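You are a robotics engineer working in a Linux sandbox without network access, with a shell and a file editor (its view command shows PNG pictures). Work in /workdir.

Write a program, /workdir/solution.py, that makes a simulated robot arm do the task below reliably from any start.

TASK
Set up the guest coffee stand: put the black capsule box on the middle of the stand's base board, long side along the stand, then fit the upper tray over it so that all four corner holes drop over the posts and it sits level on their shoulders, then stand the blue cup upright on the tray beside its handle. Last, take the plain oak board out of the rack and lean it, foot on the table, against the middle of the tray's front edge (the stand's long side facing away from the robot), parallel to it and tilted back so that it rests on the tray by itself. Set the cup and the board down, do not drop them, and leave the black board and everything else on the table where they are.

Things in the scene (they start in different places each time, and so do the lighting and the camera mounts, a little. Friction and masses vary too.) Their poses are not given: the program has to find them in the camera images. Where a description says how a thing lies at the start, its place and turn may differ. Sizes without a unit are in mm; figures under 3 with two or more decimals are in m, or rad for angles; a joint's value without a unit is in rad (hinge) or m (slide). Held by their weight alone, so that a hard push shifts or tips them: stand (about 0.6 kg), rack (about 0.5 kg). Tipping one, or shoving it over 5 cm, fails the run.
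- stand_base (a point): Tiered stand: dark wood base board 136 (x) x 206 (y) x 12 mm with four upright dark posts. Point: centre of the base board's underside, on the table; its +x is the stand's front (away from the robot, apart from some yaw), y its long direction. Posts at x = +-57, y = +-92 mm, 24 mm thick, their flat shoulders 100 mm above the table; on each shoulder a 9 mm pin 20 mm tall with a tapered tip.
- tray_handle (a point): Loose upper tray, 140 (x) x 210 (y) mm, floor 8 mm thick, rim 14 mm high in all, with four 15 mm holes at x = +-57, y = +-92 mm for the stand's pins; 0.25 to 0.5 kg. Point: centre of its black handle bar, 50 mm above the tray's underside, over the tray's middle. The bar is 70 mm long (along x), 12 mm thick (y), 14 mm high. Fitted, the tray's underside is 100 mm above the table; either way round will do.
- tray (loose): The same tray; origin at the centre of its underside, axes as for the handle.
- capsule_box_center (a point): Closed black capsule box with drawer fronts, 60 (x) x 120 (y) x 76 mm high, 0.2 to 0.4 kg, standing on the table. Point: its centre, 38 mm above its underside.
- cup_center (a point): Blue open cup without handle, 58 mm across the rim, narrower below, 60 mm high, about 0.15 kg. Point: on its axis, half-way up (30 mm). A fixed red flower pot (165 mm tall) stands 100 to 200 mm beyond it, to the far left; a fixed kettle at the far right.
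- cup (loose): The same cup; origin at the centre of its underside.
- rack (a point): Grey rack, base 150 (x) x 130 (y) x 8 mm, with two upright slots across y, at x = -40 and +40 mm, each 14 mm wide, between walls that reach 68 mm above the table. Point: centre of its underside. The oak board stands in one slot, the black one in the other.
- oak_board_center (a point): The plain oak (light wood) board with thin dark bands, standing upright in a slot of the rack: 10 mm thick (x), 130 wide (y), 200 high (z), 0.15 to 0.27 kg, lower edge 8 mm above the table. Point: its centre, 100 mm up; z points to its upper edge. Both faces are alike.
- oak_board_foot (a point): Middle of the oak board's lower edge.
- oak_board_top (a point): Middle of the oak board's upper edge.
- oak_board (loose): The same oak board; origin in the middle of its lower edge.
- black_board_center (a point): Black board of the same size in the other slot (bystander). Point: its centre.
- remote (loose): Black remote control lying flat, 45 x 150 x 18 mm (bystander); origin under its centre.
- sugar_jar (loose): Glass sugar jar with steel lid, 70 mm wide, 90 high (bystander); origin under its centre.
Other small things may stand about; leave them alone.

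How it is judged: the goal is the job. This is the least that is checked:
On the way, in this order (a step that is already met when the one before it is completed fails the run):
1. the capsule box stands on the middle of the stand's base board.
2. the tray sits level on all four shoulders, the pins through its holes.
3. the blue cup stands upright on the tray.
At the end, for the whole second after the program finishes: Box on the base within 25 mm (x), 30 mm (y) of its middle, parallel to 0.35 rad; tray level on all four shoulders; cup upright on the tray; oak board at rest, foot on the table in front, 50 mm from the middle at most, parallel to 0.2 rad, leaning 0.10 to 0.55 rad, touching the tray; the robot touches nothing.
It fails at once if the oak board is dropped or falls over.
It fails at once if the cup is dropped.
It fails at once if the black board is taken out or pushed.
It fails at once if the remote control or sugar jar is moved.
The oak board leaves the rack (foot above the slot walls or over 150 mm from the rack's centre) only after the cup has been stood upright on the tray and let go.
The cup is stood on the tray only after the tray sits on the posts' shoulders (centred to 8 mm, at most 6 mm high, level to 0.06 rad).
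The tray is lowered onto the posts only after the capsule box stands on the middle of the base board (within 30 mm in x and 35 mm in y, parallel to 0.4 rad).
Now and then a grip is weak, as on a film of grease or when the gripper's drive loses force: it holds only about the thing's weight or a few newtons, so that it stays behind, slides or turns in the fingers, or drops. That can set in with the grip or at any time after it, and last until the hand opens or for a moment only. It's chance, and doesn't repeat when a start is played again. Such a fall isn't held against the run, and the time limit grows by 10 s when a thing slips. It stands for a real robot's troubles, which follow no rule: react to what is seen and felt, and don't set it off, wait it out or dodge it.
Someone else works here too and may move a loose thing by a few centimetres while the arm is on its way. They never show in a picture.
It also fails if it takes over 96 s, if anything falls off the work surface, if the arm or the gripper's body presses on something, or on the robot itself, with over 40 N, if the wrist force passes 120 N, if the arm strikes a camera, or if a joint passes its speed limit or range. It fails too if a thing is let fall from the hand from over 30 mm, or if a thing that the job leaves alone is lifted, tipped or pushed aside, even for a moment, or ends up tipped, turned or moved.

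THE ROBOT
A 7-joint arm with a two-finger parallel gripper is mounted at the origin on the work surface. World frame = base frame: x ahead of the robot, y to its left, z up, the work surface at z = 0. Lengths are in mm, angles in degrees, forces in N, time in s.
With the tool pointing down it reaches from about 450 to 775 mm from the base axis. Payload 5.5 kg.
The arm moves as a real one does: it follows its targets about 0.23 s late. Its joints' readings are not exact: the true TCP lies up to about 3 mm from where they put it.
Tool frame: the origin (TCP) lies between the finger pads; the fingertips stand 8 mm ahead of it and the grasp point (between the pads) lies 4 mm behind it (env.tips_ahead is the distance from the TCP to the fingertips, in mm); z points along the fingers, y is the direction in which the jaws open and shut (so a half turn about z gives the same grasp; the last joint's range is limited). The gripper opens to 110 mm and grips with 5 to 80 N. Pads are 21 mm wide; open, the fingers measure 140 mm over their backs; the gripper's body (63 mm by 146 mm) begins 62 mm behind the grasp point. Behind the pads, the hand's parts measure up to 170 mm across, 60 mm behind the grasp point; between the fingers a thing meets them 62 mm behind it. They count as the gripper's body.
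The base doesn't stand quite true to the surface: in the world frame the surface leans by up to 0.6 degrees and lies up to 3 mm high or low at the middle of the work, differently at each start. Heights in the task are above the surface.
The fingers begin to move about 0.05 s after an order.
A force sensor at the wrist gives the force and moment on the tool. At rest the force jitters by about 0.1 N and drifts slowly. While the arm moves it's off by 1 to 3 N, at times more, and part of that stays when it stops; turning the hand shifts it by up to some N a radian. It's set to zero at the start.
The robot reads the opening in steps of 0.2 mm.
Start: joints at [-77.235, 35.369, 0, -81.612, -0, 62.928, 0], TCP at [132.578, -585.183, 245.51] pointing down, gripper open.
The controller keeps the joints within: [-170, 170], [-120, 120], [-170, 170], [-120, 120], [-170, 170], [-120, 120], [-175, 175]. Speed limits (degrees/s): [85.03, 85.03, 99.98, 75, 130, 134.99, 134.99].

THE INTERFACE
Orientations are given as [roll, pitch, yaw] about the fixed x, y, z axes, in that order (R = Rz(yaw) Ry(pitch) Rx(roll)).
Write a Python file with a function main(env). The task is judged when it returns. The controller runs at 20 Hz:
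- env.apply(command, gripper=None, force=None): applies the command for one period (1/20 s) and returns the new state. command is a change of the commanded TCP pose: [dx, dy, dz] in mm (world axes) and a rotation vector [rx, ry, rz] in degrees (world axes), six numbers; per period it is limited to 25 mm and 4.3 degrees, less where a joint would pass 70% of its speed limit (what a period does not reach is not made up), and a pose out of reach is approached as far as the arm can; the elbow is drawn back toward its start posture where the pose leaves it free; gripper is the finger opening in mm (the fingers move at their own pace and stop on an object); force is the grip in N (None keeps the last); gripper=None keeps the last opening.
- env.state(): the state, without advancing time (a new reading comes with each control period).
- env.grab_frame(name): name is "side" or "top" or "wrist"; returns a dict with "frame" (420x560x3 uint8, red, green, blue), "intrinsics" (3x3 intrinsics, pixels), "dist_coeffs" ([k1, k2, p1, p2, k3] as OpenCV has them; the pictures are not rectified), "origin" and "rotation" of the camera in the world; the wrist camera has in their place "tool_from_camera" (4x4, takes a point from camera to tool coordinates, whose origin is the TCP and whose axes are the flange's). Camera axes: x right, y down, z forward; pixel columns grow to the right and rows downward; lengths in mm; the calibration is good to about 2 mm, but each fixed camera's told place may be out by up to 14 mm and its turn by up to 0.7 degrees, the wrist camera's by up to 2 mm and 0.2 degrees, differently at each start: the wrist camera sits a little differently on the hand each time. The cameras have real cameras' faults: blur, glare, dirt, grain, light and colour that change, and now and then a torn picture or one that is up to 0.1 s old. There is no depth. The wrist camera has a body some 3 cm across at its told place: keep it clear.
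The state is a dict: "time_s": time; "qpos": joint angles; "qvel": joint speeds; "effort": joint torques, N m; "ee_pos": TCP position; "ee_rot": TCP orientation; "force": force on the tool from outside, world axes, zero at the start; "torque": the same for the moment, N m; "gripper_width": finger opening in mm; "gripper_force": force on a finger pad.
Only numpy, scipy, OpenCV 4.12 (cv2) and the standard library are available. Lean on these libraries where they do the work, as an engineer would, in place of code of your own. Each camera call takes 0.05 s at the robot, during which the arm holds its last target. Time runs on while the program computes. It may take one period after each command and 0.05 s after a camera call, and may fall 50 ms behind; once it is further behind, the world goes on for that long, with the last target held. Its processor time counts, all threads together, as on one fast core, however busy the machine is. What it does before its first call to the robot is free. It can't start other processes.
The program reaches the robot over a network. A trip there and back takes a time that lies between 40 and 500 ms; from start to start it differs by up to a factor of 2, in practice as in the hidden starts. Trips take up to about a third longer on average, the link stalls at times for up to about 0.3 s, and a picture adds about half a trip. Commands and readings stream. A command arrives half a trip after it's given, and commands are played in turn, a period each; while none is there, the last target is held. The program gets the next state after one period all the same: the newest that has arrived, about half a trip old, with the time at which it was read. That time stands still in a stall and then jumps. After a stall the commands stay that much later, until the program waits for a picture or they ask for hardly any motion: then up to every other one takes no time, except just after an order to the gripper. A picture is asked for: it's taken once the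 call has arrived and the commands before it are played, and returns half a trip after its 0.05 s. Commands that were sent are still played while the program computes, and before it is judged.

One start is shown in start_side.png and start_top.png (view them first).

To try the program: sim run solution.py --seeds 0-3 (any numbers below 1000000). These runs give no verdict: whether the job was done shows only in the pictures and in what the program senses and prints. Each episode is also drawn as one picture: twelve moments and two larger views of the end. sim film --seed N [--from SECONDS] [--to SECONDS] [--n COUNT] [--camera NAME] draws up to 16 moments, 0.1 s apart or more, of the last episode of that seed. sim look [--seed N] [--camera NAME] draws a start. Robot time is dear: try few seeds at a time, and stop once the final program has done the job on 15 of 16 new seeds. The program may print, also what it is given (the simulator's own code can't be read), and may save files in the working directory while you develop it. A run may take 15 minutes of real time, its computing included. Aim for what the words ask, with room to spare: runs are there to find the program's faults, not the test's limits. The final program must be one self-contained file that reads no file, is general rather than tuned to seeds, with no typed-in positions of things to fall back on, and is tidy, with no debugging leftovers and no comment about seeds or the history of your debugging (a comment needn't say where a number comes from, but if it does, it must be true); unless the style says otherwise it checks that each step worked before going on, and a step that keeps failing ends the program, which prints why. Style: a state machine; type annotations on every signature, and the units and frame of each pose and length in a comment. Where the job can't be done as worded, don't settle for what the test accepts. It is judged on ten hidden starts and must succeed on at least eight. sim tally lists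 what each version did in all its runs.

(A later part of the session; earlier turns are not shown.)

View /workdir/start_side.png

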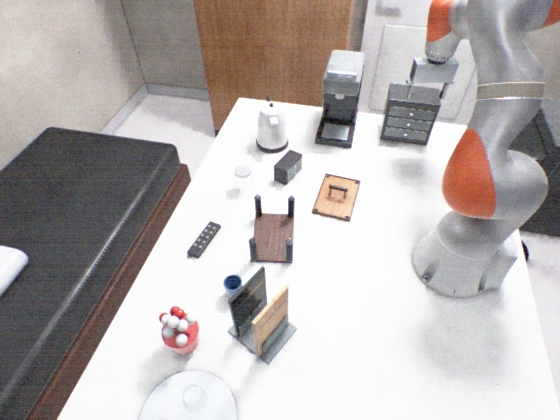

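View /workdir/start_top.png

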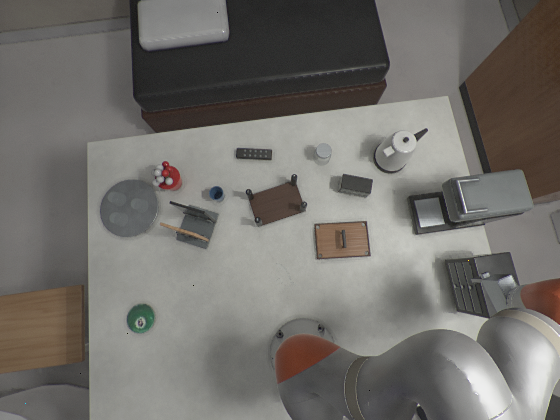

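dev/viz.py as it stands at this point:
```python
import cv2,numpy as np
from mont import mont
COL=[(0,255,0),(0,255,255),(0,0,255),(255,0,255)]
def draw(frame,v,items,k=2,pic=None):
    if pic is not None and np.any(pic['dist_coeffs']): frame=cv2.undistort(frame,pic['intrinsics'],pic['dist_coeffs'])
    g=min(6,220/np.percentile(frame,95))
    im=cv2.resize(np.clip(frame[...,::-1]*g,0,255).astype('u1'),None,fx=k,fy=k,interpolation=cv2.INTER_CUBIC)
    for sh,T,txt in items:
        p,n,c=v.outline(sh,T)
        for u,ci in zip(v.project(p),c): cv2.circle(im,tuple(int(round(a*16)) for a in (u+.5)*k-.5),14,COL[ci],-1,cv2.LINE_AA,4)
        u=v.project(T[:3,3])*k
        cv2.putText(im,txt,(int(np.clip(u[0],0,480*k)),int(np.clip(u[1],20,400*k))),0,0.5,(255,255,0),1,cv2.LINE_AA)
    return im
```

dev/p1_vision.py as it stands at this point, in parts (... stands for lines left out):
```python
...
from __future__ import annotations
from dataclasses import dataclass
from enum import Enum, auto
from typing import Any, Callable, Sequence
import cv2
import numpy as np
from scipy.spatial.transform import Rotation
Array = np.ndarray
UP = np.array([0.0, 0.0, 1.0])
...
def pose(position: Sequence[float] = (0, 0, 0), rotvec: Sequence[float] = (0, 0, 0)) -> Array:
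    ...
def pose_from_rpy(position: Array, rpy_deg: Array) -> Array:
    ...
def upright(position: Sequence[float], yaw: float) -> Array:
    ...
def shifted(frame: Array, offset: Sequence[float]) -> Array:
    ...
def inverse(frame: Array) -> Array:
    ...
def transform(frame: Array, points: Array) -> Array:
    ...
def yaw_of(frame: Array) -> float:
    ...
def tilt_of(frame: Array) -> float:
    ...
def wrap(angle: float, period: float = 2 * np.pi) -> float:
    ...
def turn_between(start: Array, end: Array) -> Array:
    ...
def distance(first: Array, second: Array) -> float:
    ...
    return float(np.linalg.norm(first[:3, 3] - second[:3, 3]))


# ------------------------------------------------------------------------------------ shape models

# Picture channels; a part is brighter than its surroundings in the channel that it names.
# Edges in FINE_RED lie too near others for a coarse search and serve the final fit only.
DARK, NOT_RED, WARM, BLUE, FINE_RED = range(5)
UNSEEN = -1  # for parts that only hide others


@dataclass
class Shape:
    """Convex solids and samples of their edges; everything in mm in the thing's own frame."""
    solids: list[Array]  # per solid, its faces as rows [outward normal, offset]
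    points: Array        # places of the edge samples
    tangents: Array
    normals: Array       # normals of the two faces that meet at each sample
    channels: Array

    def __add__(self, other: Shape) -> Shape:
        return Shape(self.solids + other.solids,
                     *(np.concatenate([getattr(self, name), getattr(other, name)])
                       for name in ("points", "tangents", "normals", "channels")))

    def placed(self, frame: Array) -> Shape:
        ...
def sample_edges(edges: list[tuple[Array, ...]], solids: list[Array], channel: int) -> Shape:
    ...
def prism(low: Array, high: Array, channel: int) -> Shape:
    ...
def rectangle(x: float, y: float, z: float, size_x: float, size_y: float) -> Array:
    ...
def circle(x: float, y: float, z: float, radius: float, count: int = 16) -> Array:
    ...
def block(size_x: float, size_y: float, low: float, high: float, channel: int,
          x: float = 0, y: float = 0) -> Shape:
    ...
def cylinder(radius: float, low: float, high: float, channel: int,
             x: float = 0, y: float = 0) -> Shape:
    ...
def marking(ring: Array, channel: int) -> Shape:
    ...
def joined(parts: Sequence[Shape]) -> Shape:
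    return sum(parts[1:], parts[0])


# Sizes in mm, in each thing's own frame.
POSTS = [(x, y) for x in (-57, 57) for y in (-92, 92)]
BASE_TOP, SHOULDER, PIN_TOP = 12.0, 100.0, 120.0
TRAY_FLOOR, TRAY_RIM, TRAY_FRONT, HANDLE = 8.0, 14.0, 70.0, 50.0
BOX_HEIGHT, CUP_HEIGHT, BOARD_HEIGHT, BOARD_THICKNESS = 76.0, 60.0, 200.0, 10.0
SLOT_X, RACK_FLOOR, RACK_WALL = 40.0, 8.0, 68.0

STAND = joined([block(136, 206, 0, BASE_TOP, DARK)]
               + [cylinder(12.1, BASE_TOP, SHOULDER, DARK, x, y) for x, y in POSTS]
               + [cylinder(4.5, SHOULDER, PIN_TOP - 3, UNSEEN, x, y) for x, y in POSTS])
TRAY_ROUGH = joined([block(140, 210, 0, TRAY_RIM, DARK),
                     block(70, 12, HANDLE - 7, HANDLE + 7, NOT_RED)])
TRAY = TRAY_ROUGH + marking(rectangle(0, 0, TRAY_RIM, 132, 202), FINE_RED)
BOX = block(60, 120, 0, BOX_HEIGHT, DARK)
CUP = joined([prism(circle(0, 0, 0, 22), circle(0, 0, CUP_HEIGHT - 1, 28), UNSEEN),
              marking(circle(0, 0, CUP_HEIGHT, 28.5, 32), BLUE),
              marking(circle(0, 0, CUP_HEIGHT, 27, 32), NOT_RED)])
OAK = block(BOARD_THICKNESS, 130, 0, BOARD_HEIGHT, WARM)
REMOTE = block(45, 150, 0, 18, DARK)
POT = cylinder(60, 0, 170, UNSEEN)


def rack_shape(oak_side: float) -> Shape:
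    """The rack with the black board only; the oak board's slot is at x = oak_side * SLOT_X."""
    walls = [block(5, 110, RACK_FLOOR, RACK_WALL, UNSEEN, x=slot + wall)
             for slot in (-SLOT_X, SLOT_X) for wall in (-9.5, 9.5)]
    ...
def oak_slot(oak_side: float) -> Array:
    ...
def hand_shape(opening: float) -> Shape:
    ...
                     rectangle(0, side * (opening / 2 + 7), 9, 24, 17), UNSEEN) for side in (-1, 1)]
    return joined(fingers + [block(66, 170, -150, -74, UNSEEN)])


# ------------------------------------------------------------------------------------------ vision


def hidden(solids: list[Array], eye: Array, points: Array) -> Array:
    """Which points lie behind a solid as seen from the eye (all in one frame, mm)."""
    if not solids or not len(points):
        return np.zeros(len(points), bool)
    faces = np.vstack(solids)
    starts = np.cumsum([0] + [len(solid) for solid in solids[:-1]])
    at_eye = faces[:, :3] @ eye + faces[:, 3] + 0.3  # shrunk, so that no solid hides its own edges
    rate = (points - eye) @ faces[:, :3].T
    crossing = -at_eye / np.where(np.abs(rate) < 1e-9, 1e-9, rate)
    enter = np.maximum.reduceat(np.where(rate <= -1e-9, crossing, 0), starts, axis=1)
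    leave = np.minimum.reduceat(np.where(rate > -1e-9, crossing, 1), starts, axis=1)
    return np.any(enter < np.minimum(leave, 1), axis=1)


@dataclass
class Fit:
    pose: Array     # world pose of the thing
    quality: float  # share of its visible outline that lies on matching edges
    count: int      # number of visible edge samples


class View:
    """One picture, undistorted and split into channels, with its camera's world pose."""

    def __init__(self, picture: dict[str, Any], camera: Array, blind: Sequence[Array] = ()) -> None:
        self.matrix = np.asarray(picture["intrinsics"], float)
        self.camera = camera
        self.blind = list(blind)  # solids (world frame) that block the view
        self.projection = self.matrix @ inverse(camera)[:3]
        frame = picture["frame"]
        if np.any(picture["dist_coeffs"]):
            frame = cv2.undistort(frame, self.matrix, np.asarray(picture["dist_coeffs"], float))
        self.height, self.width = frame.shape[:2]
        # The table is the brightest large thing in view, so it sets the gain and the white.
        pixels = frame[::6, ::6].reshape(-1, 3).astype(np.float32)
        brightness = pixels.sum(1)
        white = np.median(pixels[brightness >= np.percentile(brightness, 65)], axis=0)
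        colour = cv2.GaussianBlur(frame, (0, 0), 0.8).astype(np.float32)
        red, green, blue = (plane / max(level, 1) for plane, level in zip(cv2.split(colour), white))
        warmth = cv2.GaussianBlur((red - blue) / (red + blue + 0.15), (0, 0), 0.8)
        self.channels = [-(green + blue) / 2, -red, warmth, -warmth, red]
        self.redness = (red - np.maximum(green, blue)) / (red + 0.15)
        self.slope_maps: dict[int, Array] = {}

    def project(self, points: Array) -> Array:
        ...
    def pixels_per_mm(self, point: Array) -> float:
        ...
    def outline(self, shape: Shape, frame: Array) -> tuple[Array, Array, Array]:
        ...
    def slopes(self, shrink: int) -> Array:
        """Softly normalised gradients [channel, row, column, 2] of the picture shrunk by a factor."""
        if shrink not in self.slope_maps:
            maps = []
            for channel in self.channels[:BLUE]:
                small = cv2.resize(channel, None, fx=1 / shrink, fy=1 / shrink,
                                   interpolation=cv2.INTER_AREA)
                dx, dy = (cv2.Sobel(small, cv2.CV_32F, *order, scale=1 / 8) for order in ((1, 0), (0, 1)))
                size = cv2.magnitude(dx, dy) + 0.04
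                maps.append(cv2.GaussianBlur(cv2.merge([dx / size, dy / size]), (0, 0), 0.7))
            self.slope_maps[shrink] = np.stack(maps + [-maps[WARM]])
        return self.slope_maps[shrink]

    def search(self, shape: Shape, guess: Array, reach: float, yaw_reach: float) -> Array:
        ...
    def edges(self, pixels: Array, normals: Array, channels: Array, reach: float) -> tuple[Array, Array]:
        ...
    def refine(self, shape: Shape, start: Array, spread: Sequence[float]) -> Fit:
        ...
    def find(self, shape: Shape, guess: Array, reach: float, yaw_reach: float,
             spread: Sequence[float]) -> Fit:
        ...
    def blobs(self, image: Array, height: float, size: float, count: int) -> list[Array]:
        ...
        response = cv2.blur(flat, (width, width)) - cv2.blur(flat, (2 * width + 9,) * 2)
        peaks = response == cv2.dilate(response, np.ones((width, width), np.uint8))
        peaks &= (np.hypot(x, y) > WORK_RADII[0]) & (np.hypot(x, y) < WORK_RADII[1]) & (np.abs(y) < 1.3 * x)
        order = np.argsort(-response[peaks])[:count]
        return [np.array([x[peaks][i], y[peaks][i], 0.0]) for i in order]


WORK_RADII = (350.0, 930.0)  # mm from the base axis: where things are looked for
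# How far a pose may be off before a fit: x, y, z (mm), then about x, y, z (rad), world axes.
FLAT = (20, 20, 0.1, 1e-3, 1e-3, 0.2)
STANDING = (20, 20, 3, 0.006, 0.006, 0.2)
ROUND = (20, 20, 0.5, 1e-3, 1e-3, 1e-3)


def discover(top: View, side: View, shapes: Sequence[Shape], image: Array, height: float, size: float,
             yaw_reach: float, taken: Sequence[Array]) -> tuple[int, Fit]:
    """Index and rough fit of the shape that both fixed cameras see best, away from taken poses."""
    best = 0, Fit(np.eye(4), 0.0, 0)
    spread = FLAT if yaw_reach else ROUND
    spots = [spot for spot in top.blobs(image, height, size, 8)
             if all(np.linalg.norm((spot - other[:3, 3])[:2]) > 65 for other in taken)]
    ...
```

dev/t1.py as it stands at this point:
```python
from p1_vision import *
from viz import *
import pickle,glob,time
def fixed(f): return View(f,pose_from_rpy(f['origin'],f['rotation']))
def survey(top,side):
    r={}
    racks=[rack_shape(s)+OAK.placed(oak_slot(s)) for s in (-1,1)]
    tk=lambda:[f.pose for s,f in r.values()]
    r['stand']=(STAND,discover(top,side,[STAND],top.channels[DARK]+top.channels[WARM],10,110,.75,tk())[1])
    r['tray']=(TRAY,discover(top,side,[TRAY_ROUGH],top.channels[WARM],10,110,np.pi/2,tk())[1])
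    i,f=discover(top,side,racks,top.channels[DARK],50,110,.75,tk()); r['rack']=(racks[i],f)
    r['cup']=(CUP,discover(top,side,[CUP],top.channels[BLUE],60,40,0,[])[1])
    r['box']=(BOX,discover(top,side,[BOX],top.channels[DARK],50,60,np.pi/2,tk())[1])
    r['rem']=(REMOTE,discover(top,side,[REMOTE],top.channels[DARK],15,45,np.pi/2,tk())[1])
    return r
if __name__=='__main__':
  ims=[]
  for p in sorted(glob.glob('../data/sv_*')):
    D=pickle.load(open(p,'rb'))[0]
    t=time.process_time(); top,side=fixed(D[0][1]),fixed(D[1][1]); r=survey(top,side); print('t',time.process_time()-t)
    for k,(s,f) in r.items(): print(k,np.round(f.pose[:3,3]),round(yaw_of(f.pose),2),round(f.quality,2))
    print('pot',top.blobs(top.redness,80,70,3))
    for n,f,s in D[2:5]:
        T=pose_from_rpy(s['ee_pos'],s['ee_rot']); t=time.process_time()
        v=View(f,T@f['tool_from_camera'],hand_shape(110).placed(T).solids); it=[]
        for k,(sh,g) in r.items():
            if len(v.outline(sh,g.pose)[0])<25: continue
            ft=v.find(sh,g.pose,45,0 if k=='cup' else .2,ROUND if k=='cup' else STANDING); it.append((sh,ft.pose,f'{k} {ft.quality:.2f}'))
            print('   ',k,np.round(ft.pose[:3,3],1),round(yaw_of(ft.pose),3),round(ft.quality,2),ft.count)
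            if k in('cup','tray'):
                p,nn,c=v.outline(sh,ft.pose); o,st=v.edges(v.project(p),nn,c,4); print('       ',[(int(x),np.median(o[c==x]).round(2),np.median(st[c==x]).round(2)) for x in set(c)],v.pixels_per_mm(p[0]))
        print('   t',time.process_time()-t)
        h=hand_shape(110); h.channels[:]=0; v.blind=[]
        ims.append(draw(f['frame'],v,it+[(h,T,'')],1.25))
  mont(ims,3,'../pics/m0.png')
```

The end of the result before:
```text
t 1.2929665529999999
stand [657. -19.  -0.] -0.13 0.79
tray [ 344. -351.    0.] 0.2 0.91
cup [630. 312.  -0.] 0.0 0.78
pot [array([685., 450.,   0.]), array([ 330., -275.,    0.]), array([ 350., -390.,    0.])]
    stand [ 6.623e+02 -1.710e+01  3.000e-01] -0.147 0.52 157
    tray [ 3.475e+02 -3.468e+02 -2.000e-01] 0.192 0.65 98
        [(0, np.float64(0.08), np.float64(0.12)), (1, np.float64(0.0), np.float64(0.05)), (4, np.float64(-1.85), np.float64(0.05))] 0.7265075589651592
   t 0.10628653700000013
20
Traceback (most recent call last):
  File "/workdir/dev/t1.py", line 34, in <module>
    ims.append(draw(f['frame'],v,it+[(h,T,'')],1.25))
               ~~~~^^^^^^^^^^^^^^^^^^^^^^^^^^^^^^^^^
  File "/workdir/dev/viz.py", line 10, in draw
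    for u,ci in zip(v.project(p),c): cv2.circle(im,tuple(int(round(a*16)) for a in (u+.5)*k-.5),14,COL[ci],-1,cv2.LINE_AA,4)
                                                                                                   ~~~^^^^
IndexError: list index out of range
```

```bash
cd /workdir/dev; sed -i 's/(255,0,255)\]/(255,0,255),(255,255,0)]/' viz.py; export OMP_NUM_THREADS=1 OPENBLAS_NUM_THREADS=1; python3 t1.py | grep -A1 "cup\|tray" | sed 's/np.float64//g' | grep -v "rem\|box\|--\|pot\|rack"
cat > t2.py <<'E'
from t1 import *
ims=[]
for p in sorted(glob.glob('../data/fx_*')):
    D=pickle.load(open(p,'rb'))[0]
    top,side=fixed(D[0][1]),fixed(D[1][1]); r=survey(top,side)
    print(' | '.join(f'{k} {f.pose[0,3]:.0f},{f.pose[1,3]:.0f},{yaw_of(f.pose):.2f} q{f.quality:.2f}' for k,(s,f) in r.items()),top.blobs(top.redness,80,70,1))
    ims.append(draw(D[0][1]['frame'],top,[(s,f.pose,k) for k,(s,f) in r.items()],2,D[0][1])[220:600,260:840])
mont(ims,4,'../pics/m1.png')
E
python3 t2.py
```

View /workdir/pics/m1.png

```text
tray [ 344. -351.    0.] 0.2 0.91
cup [630. 312.  -0.] 0.0 0.78
    tray [ 3.475e+02 -3.468e+02 -2.000e-01] 0.192 0.65 98
        [(0, (0.08), (0.12)), (1, (0.0), (0.05)), (4, (-1.85), (0.05))] 0.7265075589651592
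    cup [635.7 317.2  -0. ] 0.0 0.48 64
        [(1, (0.02), (0.1)), (3, (-2.29), (0.04))] 0.9427254255029383
tray [ 335. -269.    0.] -0.22 0.89
cup [667. 171.  -0.] -0.0 0.67
    tray [ 357.  -265.    -1.5] -0.225 0.57 154
        [(0, (1.06), (0.14)), (1, (-2.28), (0.07)), (4, (-0.5), (0.06))] 0.6891435925186757
    cup [690.6 171.3   0. ] 0.0 0.44 64
        [(1, (-0.03), (0.09)), (3, (-3.01), (0.04))] 0.8787159134509386
    cup [686.1 172.9  -0. ] -0.0 0.46 64
        [(1, (0.13), (0.11)), (3, (-2.68), (0.04))] 0.9301446524662472
tray [ 468. -216.   -0.] -0.05 0.95
cup [533. 399.  -0.] -0.0 0.77
    tray [ 484.1 -233.4    0.7] -0.06 0.6 264
        [(0, (0.16), (0.12)), (1, (-0.36), (0.08)), (4, (-2.51), (0.07))] 0.7315181763394837
    tray [ 481.1 -231.4   -1.1] -0.059 0.63 177
        [(0, (-0.02), (0.1)), (1, (-0.74), (0.04)), (4, (-1.9), (0.05))] 0.7142703609878509
    cup [543.5 387.   -0. ] -0.0 0.54 64
        [(1, (-0.27), (0.09)), (3, (-1.06), (0.07))] 0.8883144463972485
tray [ 376. -343.    0.] 0.21 0.89
cup [600. 351.  -0.] 0.0 0.77
    tray [ 387.6 -328.8   -2.2] 0.206 0.69 157
        [(0, (0.05), (0.15)), (1, (-0.58), (0.09)), (4, (-0.22), (0.09))] 0.6820286675837753
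    cup [608.6 368.7  -0. ] 0.0 0.48 64
        [(1, (-0.12), (0.09)), (3, (-1.47), (0.04))] 0.9200282954079282
stand 650,-29,0.02 q0.79 | tray 330,-383,0.29 q0.89 | rack 446,295,-0.29 q0.71 | cup 557,181,-0.00 q0.80 | box 574,-328,-0.15 q0.83 | rem 785,64,-0.18 q0.92 [array([725., 400.,   0.])]
stand 509,31,-0.07 q0.82 | tray 364,-289,0.07 q0.69 | rack 490,398,-0.17 q0.66 | cup 474,256,0.00 q0.80 | box 582,-274,0.16 q0.91 | rem 751,128,0.10 q0.93 [array([680., 460.,   0.])]
stand 645,146,-0.21 q0.76 | tray 420,-284,0.05 q0.93 | rack 441,425,0.20 q0.65 | cup 529,210,0.00 q0.78 | box 589,-317,0.02 q0.69 | rem 787,69,-0.39 q0.89 [array([705., 400.,   0.])]
stand 477,41,-0.22 q0.81 | tray 321,-253,0.03 q0.67 | rack 350,394,0.39 q0.71 | cup 634,192,0.00 q0.75 | box 523,-202,0.26 q0.86 | rem 840,98,-0.49 q0.92 [array([685., 430.,   0.])]
stand 552,91,-0.21 q0.83 | tray 364,-268,-0.18 q0.84 | rack 411,461,0.26 q0.79 | cup 627,240,0.00 q0.71 | box 585,-214,-0.19 q0.80 | rem 810,93,-0.17 q0.94 [array([730., 405.,   0.])]
stand 455,-63,0.07 q0.75 | tray 411,-337,0.20 q0.84 | rack 404,365,0.23 q0.66 | cup 612,271,0.00 q0.70 | box 604,-188,0.12 q0.82 | rem 816,6,0.19 q0.88 [array([710., 460.,   0.])]
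stand 526,129,-0.21 q0.79 | tray 404,-281,-0.24 q0.92 | rack 529,436,-0.21 q0.74 | cup 707,173,0.00 q0.73 | box 539,-368,-0.31 q0.69 | rem 818,126,-0.39 q0.75 [array([ 395., -205.,    0.])]
stand 410,-47,0.02 q0.80 | tray 385,-336,-0.24 q0.93 | rack 608,-152,-0.14 q0.27 | cup 587,236,0.00 q0.78 | box 401,25,-1.54 q0.59 | rem 743,58,0.03 q0.90 [array([700., 425.,   0.])]
stand 462,-18,-0.06 q0.78 | tray 320,-280,0.18 q0.89 | rack 522,348,-0.29 q0.66 | cup 547,195,0.00 q0.71 | box 648,-188,0.29 q0.80 | rem 794,-0,-0.30 q0.89 [array([690., 395.,   0.])]
stand 641,22,0.10 q0.74 | tray 397,-247,-0.21 q0.93 | rack 361,380,0.34 q0.69 | cup 503,225,0.00 q0.78 | box 622,-181,0.15 q0.80 | rem 791,64,-0.27 q0.86 [array([695., 440.,   0.])]
stand 444,106,-0.08 q0.76 | tray 339,-311,-0.18 q0.89 | rack 512,318,-0.06 q0.69 | cup 675,193,0.00 q0.78 | box 639,-131,-0.06 q0.76 | rem 568,326,-0.07 q0.58 [array([695., 440.,   0.])]
stand 519,157,-0.22 q0.81 | tray 397,-228,0.29 q0.82 | rack 484,425,-0.15 q0.63 | cup 597,310,0.00 q0.76 | box 563,-252,0.12 q0.65 | rem 782,168,-0.01 q0.83 [array([700., 395.,   0.])]
stand 475,20,-0.11 q0.74 | tray 395,-329,-0.06 q0.93 | rack 463,373,0.24 q0.59 | cup 586,264,0.00 q0.74 | box 693,432,-0.26 q0.54 | rem 792,7,0.00 q0.90 [array([690., 450.,   0.])]
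stand 507,-35,0.05 q0.82 | tray 387,-296,-0.23 q0.91 | rack 433,320,0.17 q0.71 | cup 653,217,0.00 q0.74 | box 532,-279,-0.07 q0.80 | rem 806,119,0.27 q0.93 [array([665., 390.,   0.])]
stand 679,-42,-0.02 q0.75 | tray 373,-366,-0.20 q0.94 | rack 429,299,-0.00 q0.58 | cup 600,287,0.00 q0.78 | box 594,-297,0.54 q0.80 | rem 834,48,-0.03 q0.94 [array([690., 400.,   0.])]
stand 562,146,-0.09 q0.79 | tray 458,-336,0.10 q0.95 | rack 395,430,-0.05 q0.67 | cup 494,-467,0.00 q0.24 | box 636,-278,0.27 q0.85 | rem 812,103,0.34 q0.94 [array([ 450., -375.,    0.])]
stand 424,-28,0.08 q0.83 | tray 376,-360,0.25 q0.92 | rack 430,222,0.05 q0.70 | cup 593,216,0.00 q0.71 | box 421,-92,-1.49 q0.45 | rem 753,63,0.03 q0.91 [array([685., 420.,   0.])]
stand 590,3,-0.13 q0.79 | tray 393,-268,0.02 q0.93 | rack 362,328,-0.10 q0.63 | cup 597,302,0.00 q0.80 | box 591,-343,-0.22 q0.88 | rem 799,67,0.16 q0.91 [array([700., 435.,   0.])]
stand 481,-57,0.23 q0.70 | tray 397,-325,0.25 q0.91 | rack 407,313,-0.35 q0.66 | cup 572,194,0.00 q0.80 | box 463,14,-1.33 q0.51 | rem 834,-11,0.11 q0.76 [array([695., 395.,   0.])]
stand 582,-33,-0.05 q0.79 | tray 380,-255,0.23 q0.86 | rack 408,414,0.23 q0.65 | cup 548,302,0.00 q0.77 | box 528,-385,-0.45 q0.79 | rem 755,13,-0.50 q0.86 [array([715., 405.,   0.])]
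```

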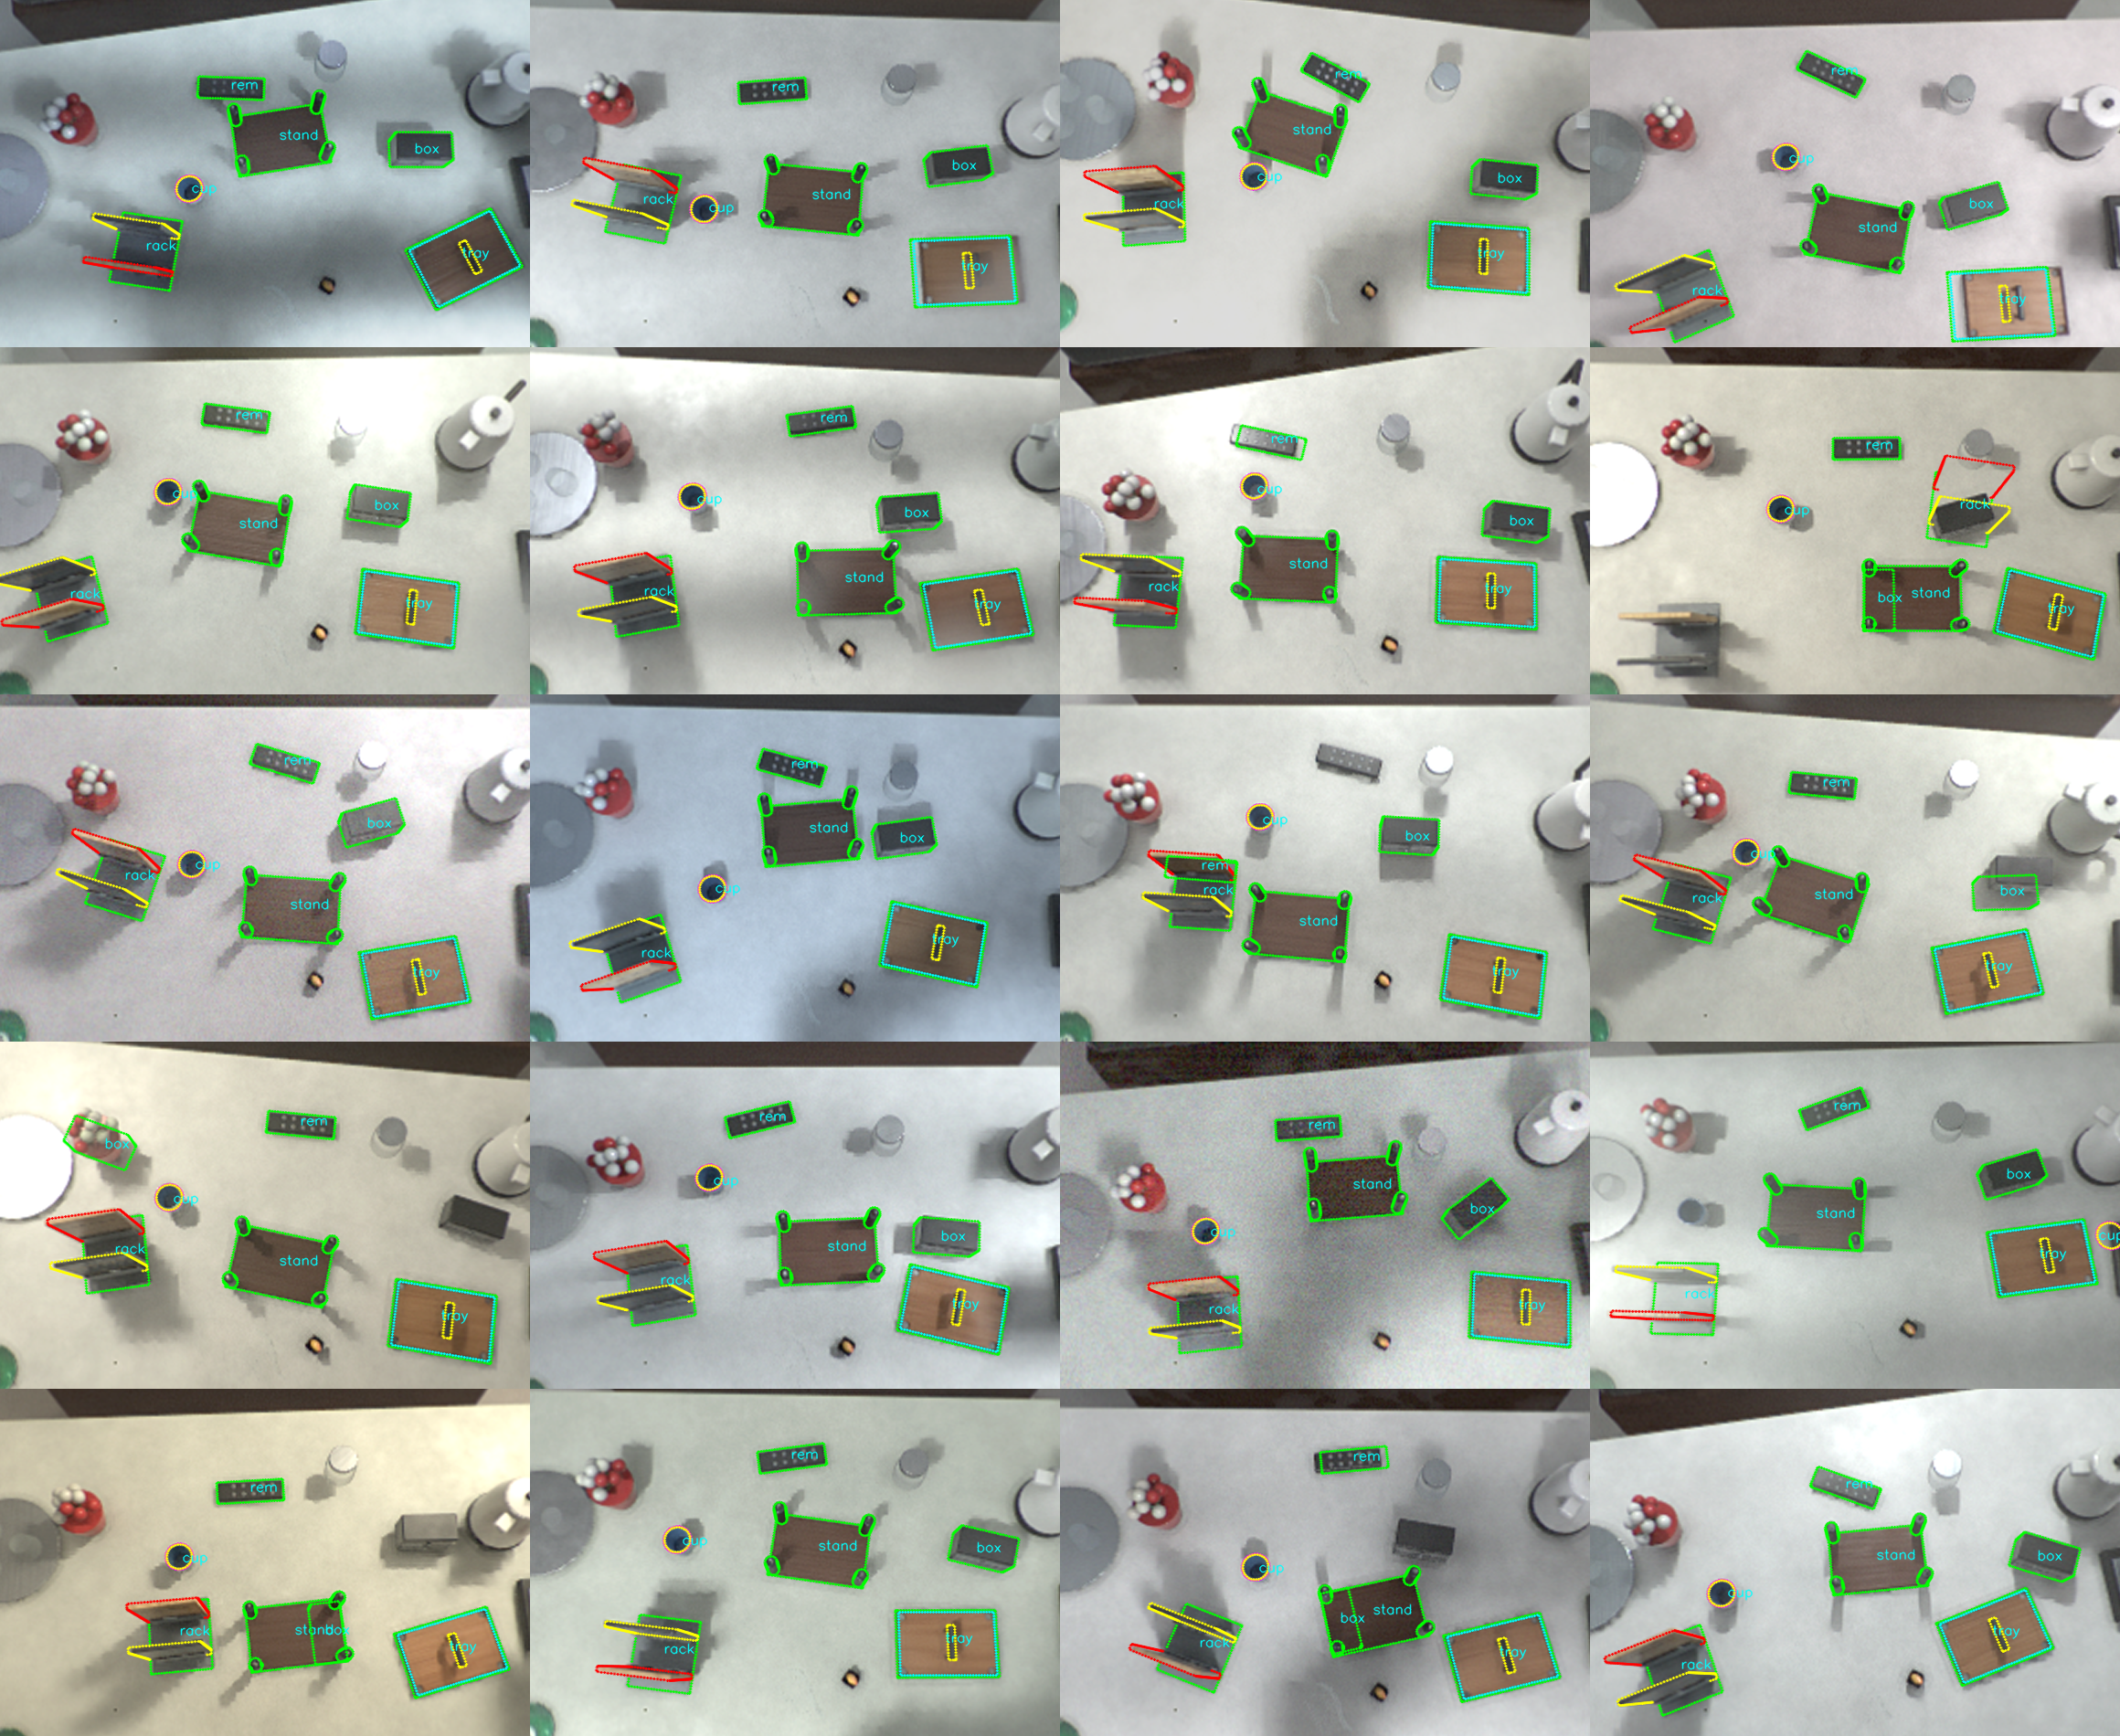

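```bash
cd /workdir/dev; python3 - <<'E'
s=open('p1_vision.py').read()
s=s.replace("132, 202), FINE_RED","130, 200), FINE_RED").replace("28.5, 32), BLUE","26, 32), BLUE")
s=s.replace("POT = cylinder(60, 0, 170, UNSEEN)","""POT = joined([prism(circle(0, 0, 0, 38), circle(0, 0, 90, 46), RED), cylinder(55, 90, 166, UNSEEN)])
KETTLE = joined([cylinder(75, 0, 18, DARK), prism(circle(0, 0, 18, 70), circle(0, 0, 200, 48), UNSEEN)])""")
s=s.replace("DARK, NOT_RED, WARM, BLUE, FINE_RED = range(5)","DARK, NOT_RED, WARM, BLUE, RED, FINE_RED = range(6)")
s=s.replace("""        self.channels = [-(green + blue) / 2, -red, warmth, -warmth, red]
        self.redness = (red - np.maximum(green, blue)) / (red + 0.15)
""","""        redness = (red - 2 * green + blue) / (red + blue + 0.15)
        self.channels = [-(green + blue) / 2, -red, warmth, -warmth, redness, red]
""")
s=s.replace("self.channels[:BLUE]","self.channels[:FINE_RED]").replace("np.stack(maps + [-maps[WARM]])","np.stack(maps)")
a=s.index("    def blobs"); 
s=s[:a]+'''    def covered(self, shape: Shape) -> Array:
        """Mask of the pixels taken up by a shape given in the world frame."""
        mask = np.zeros((self.height, self.width), np.uint8)
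        cv2.fillConvexPoly(mask, cv2.convexHull(self.project(shape.points).astype(np.int32)), 1)
        return mask > 0

    def spots(self, cue: Cue, taken: Array, count: int) -> list[Array]:
        """World places (mm, on the table) where the cue is strongest, outside a pixel mask."""
        cell = 6.0  # mm
        image = sum(self.channels[channel] for channel in cue.channels)
        x, y = np.meshgrid(np.arange(150, 1000, cell), np.arange(-750, 750, cell))
        pixels = self.project(np.stack([x, y, np.full_like(x, cue.height)], -1)).astype(np.float32)
        flat, used = (cv2.remap(layer, pixels, None, cv2.INTER_LINEAR, borderMode=cv2.BORDER_REPLICATE)
                      for layer in (image, taken.astype(np.float32)))
        flat[used > 0] = np.median(flat)
        width = int(cue.size / cell) | 1
        response = cv2.blur(flat, (width, width)) - cv2.blur(flat, (2 * width + 7,) * 2)
        peaks = response == cv2.dilate(response, np.ones((width, width), np.uint8))
        radius = np.hypot(x, y)
        peaks &= (radius > WORK_RADII[0]) & (radius < WORK_RADII[1]) & (np.abs(y) < 1.8 * x) & (used == 0)
        order = np.argsort(-response[peaks])[:count]
        return [np.array([x[peaks][i], y[peaks][i], 0.0]) for i in order]


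class Survey:
    """Finds things roughly, one after the other, in the pictures of the two fixed cameras."""

    def __init__(self, top: View, side: View) -> None:
        self.views = top, side
        self.taken = [np.zeros((view.height, view.width), bool) for view in self.views]

    def discover(self, shapes: Sequence[Shape], cue: Cue, yaw_reach: float) -> tuple[int, Fit]:
        """Index and fit of the shape that both cameras see best where nothing was found before."""
        top, side = self.views
        spread = FLAT if yaw_reach else ROUND
        spots = top.spots(cue, self.taken[0], 5)
        spots[2:2] = [spot for spot in side.spots(cue, self.taken[1], 3)
                      if all(np.linalg.norm(spot - other) > 45 for other in spots)]
        best, best_fits = (0, Fit(np.eye(4), 0.0, 0)), []
        for spot in spots:
            for index, shape in enumerate(shapes):
                fit = top.find(shape, pose(spot), 60, yaw_reach, spread)
                if (fit.quality + 1) / 2 < best[1].quality or top.covered(
                        shape.placed(fit.pose))[self.taken[0]].sum() > 0.4 * top.covered(shape.placed(fit.pose)).sum():
                    continue
                check = side.find(shape, fit.pose, 36, 0, spread)
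                if (fit.quality + check.quality) / 2 > best[1].quality:
                    best = index, Fit(fit.pose, (fit.quality + check.quality) / 2, fit.count)
                    best_fits = [fit, check]
            if best[1].quality > 0.72:
                break
        for view, taken, fit in zip(self.views, self.taken, best_fits):
            taken |= view.covered(shapes[best[0]].placed(fit.pose))
        return best

'''
s=s.replace('''class View:''','''@dataclass
class Cue:
    """What a thing looks like from afar: a patch that is bright in some channels."""
    channels: tuple[int, ...]
    height: float  # mm above the table
    size: float    # mm across


class View:''')
s=s.replace('''def hidden(''','''WORK_RADII = (350.0, 930.0)  # mm from the base axis: where things are looked for
# How far a pose may be off before a fit: along x, y, z (mm) and about x, y, z (rad), world axes.
FLAT = (20, 20, 0.1, 1e-3, 1e-3, 0.2)
STANDING = (20, 20, 3, 0.006, 0.006, 0.2)
ROUND = (20, 20, 0.5, 1e-3, 1e-3, 1e-3)


def hidden(''',1)
open('p1_vision.py','w').write(s)
s=open('t1.py').read()
a=s.index("    tk=lambda"); b=s.index("    return r")
s=s[:a]+'''    S=Survey(top,side)
    r['stand']=(STAND,S.discover([STAND],Cue((DARK,WARM),10,110),.65)[1])
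    r['tray']=(TRAY,S.discover([TRAY_ROUGH],Cue((WARM,),10,110),np.pi/2)[1])
    r['pot']=(POT,S.discover([POT],Cue((RED,),80,70),0)[1])
    r['cup']=(CUP,S.discover([CUP],Cue((BLUE,NOT_RED,BLUE),60,40),0)[1])
    i,f=S.discover(racks,Cue((DARK,),50,110),.65); r['rack']=(racks[i],f)
    r['box']=(BOX,S.discover([BOX],Cue((DARK,),50,60),np.pi/2)[1])
    r['rem']=(REMOTE,S.discover([REMOTE],Cue((DARK,),15,45),np.pi/2)[1])
    r['ket']=(KETTLE,S.discover([KETTLE],Cue((DARK,),10,45),0)[1])
'''+s[b:]
s=s.replace("print('pot',top.blobs(top.redness,80,70,3))","").replace("k=='cup'","k in('cup','pot','ket')")
open('t1.py','w').write(s)
E
sed -i 's/,top.blobs(top.redness,80,70,1))/,round(time.process_time()-t,1))/; s/    top,side=/    t=time.process_time();top,side=/; s/\[220:600,260:840\]/[200:600,260:900]/' t2.py;  sed -i 's/(255,255,0)\]/(255,0,0),(255,255,0)]/' viz.py;  export OMP_NUM_THREADS=1 OPENBLAS_NUM_THREADS=1; python3 t2.py; python3 t1.py | grep "pot\|ket"
```

View /workdir/pics/m1.png

```text
stand 650,-29,0.02 q0.79 | tray 330,-383,0.30 q0.90 | pot 737,414,0.00 q0.67 | cup 557,181,-0.00 q0.87 | rack 446,295,-0.30 q0.71 | box 574,-328,-0.15 q0.84 | rem 785,64,-0.18 q0.90 | ket 675,-537,-0.00 q0.67 1.1
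stand 509,31,-0.07 q0.82 | tray 365,-306,0.07 q0.92 | pot 703,490,-0.00 q0.67 | cup 474,255,0.00 q0.83 | rack 490,398,-0.17 q0.64 | box 582,-274,0.16 q0.91 | rem 751,128,0.10 q0.92 | ket 683,-455,-0.00 q0.78 0.9
stand 645,146,-0.21 q0.76 | tray 420,-284,0.05 q0.92 | pot 712,420,0.00 q0.62 | cup 529,209,0.00 q0.84 | rack 441,425,0.20 q0.65 | box 589,-317,0.01 q0.68 | rem 787,68,-0.39 q0.88 | ket 704,-506,-0.00 q0.73 1.6
stand 477,41,-0.21 q0.81 | tray 322,-283,0.03 q0.93 | pot 704,442,-0.00 q0.62 | cup 633,192,0.00 q0.79 | rack 350,394,0.39 q0.70 | box 523,-202,0.26 q0.86 | rem 840,98,-0.49 q0.91 | ket 700,-451,0.00 q0.77 1.1
stand 552,91,-0.21 q0.83 | tray 364,-268,-0.18 q0.85 | pot 769,456,0.00 q0.56 | cup 627,240,0.00 q0.71 | rack 411,461,0.26 q0.76 | box 585,-215,-0.19 q0.80 | rem 810,93,-0.17 q0.92 | ket 737,-437,0.00 q0.77 0.7
stand 455,-63,0.07 q0.76 | tray 411,-337,0.20 q0.86 | pot 723,461,0.00 q0.66 | cup 611,270,0.00 q0.80 | rack 404,365,0.23 q0.67 | box 604,-188,0.12 q0.80 | rem 816,6,0.20 q0.85 | ket 745,-497,0.00 q0.78 1.1
stand 526,129,-0.21 q0.77 | tray 404,-281,-0.24 q0.92 | pot 724,432,0.00 q0.58 | cup 707,173,-0.00 q0.79 | rack 529,436,-0.21 q0.69 | box 539,-368,-0.31 q0.69 | rem 825,142,-0.39 q0.85 | ket 735,-490,-0.00 q0.79 1.2
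stand 410,-47,0.02 q0.79 | tray 385,-336,-0.24 q0.93 | pot 725,440,-0.00 q0.65 | cup 587,235,0.00 q0.86 | rack 313,424,0.04 q0.67 | box 582,-148,0.39 q0.83 | rem 743,59,0.03 q0.90 | ket 684,-428,-0.00 q0.79 0.7
stand 462,-18,-0.06 q0.79 | tray 319,-280,0.18 q0.90 | pot 708,413,0.00 q0.74 | cup 546,195,0.00 q0.73 | rack 522,348,-0.29 q0.65 | box 648,-188,0.29 q0.83 | rem 794,-1,-0.30 q0.89 | ket 727,-478,-0.00 q0.74 0.9
stand 641,22,0.10 q0.72 | tray 397,-247,-0.21 q0.92 | pot 708,457,-0.00 q0.69 | cup 503,225,-0.00 q0.82 | rack 361,380,0.34 q0.65 | box 622,-181,0.15 q0.77 | rem 791,64,-0.27 q0.83 | ket 701,-512,-0.00 q0.76 0.9
stand 444,106,-0.08 q0.75 | tray 339,-311,-0.18 q0.89 | pot 712,463,0.00 q0.63 | cup 675,193,0.00 q0.80 | rack 512,318,-0.06 q0.67 | box 639,-131,-0.06 q0.76 | rem 825,-2,-0.28 q0.72 | ket 683,-495,-0.00 q0.75 1.3
stand 519,157,-0.23 q0.81 | tray 397,-228,0.29 q0.83 | pot 708,420,0.00 q0.64 | cup 597,311,0.00 q0.71 | rack 484,425,-0.15 q0.61 | box 563,-252,0.12 q0.64 | rem 782,167,-0.01 q0.79 | ket 739,-422,0.00 q0.76 1.1
stand 475,20,-0.11 q0.73 | tray 395,-329,-0.06 q0.93 | pot 697,434,-0.00 q0.62 | cup 586,265,0.00 q0.77 | rack 463,373,0.24 q0.58 | box 608,-374,-0.22 q0.81 | rem 792,6,0.00 q0.88 | ket 746,-454,0.00 q0.74 1.1
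stand 507,-35,0.05 q0.83 | tray 387,-296,-0.23 q0.89 | pot 685,411,0.00 q0.71 | cup 652,218,0.00 q0.79 | rack 433,320,0.17 q0.72 | box 532,-280,-0.07 q0.81 | rem 806,119,0.27 q0.93 | ket 731,-502,0.00 q0.81 1.0
stand 679,-42,-0.02 q0.74 | tray 373,-366,-0.20 q0.93 | pot 703,419,0.00 q0.64 | cup 600,287,0.00 q0.83 | rack 429,299,0.00 q0.56 | box 594,-297,0.54 q0.79 | rem 834,48,-0.03 q0.92 | ket 755,-497,-0.00 q0.74 1.4
stand 562,146,-0.09 q0.79 | tray 458,-336,0.10 q0.95 | pot 759,457,-0.00 q0.62 | cup 573,407,0.00 q0.75 | rack 395,430,-0.05 q0.70 | box 636,-278,0.27 q0.85 | rem 812,103,0.34 q0.93 | ket 685,-500,0.00 q0.74 1.3
stand 424,-28,0.08 q0.83 | tray 376,-360,0.25 q0.92 | pot 698,431,0.00 q0.70 | cup 592,216,0.00 q0.74 | rack 430,222,0.06 q0.70 | box 594,-286,-0.03 q0.58 | rem 753,63,0.03 q0.88 | ket 666,-498,-0.00 q0.69 1.6
stand 590,3,-0.13 q0.77 | tray 393,-269,0.02 q0.93 | pot 729,460,0.00 q0.59 | cup 597,302,-0.00 q0.83 | rack 362,328,-0.10 q0.63 | box 591,-343,-0.22 q0.86 | rem 799,67,0.16 q0.89 | ket 699,-501,0.00 q0.72 1.4
stand 481,-57,0.23 q0.68 | tray 397,-325,0.25 q0.90 | pot 705,414,-0.00 q0.67 | cup 572,194,-0.00 q0.84 | rack 407,313,-0.35 q0.67 | box 637,-161,-0.18 q0.80 | rem 833,4,0.11 q0.91 | ket 733,-476,-0.00 q0.75 1.7
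stand 582,-33,-0.04 q0.79 | tray 380,-255,0.23 q0.88 | pot 733,434,0.00 q0.60 | cup 547,302,0.00 q0.82 | rack 408,413,0.23 q0.64 | box 528,-385,-0.45 q0.79 | rem 755,13,-0.50 q0.86 | ket 671,-524,0.00 q0.79 1.2
pot [707. 460.  -0.] -0.0 0.62
ket [ 730. -486.   -0.] 0.0 0.77
    ket [ 725.2 -484.6    0. ] 0.0 0.6 38
pot [731. 448.  -0.] 0.0 0.7
ket [ 675. -501.    0.] -0.0 0.74
    ket [ 683.5 -506.1    0. ] 0.0 0.44 54
pot [743. 445.  -0.] 0.0 0.79
ket [ 711. -494.   -0.] -0.0 0.7
    ket [ 721.4 -515.4   -0. ] -0.0 0.62 39
pot [685. 423.  -0.] -0.0 0.68
ket [ 677. -501.   -0.] -0.0 0.75
    ket [ 681.7 -482.9   -0. ] 0.0 0.31 54
```

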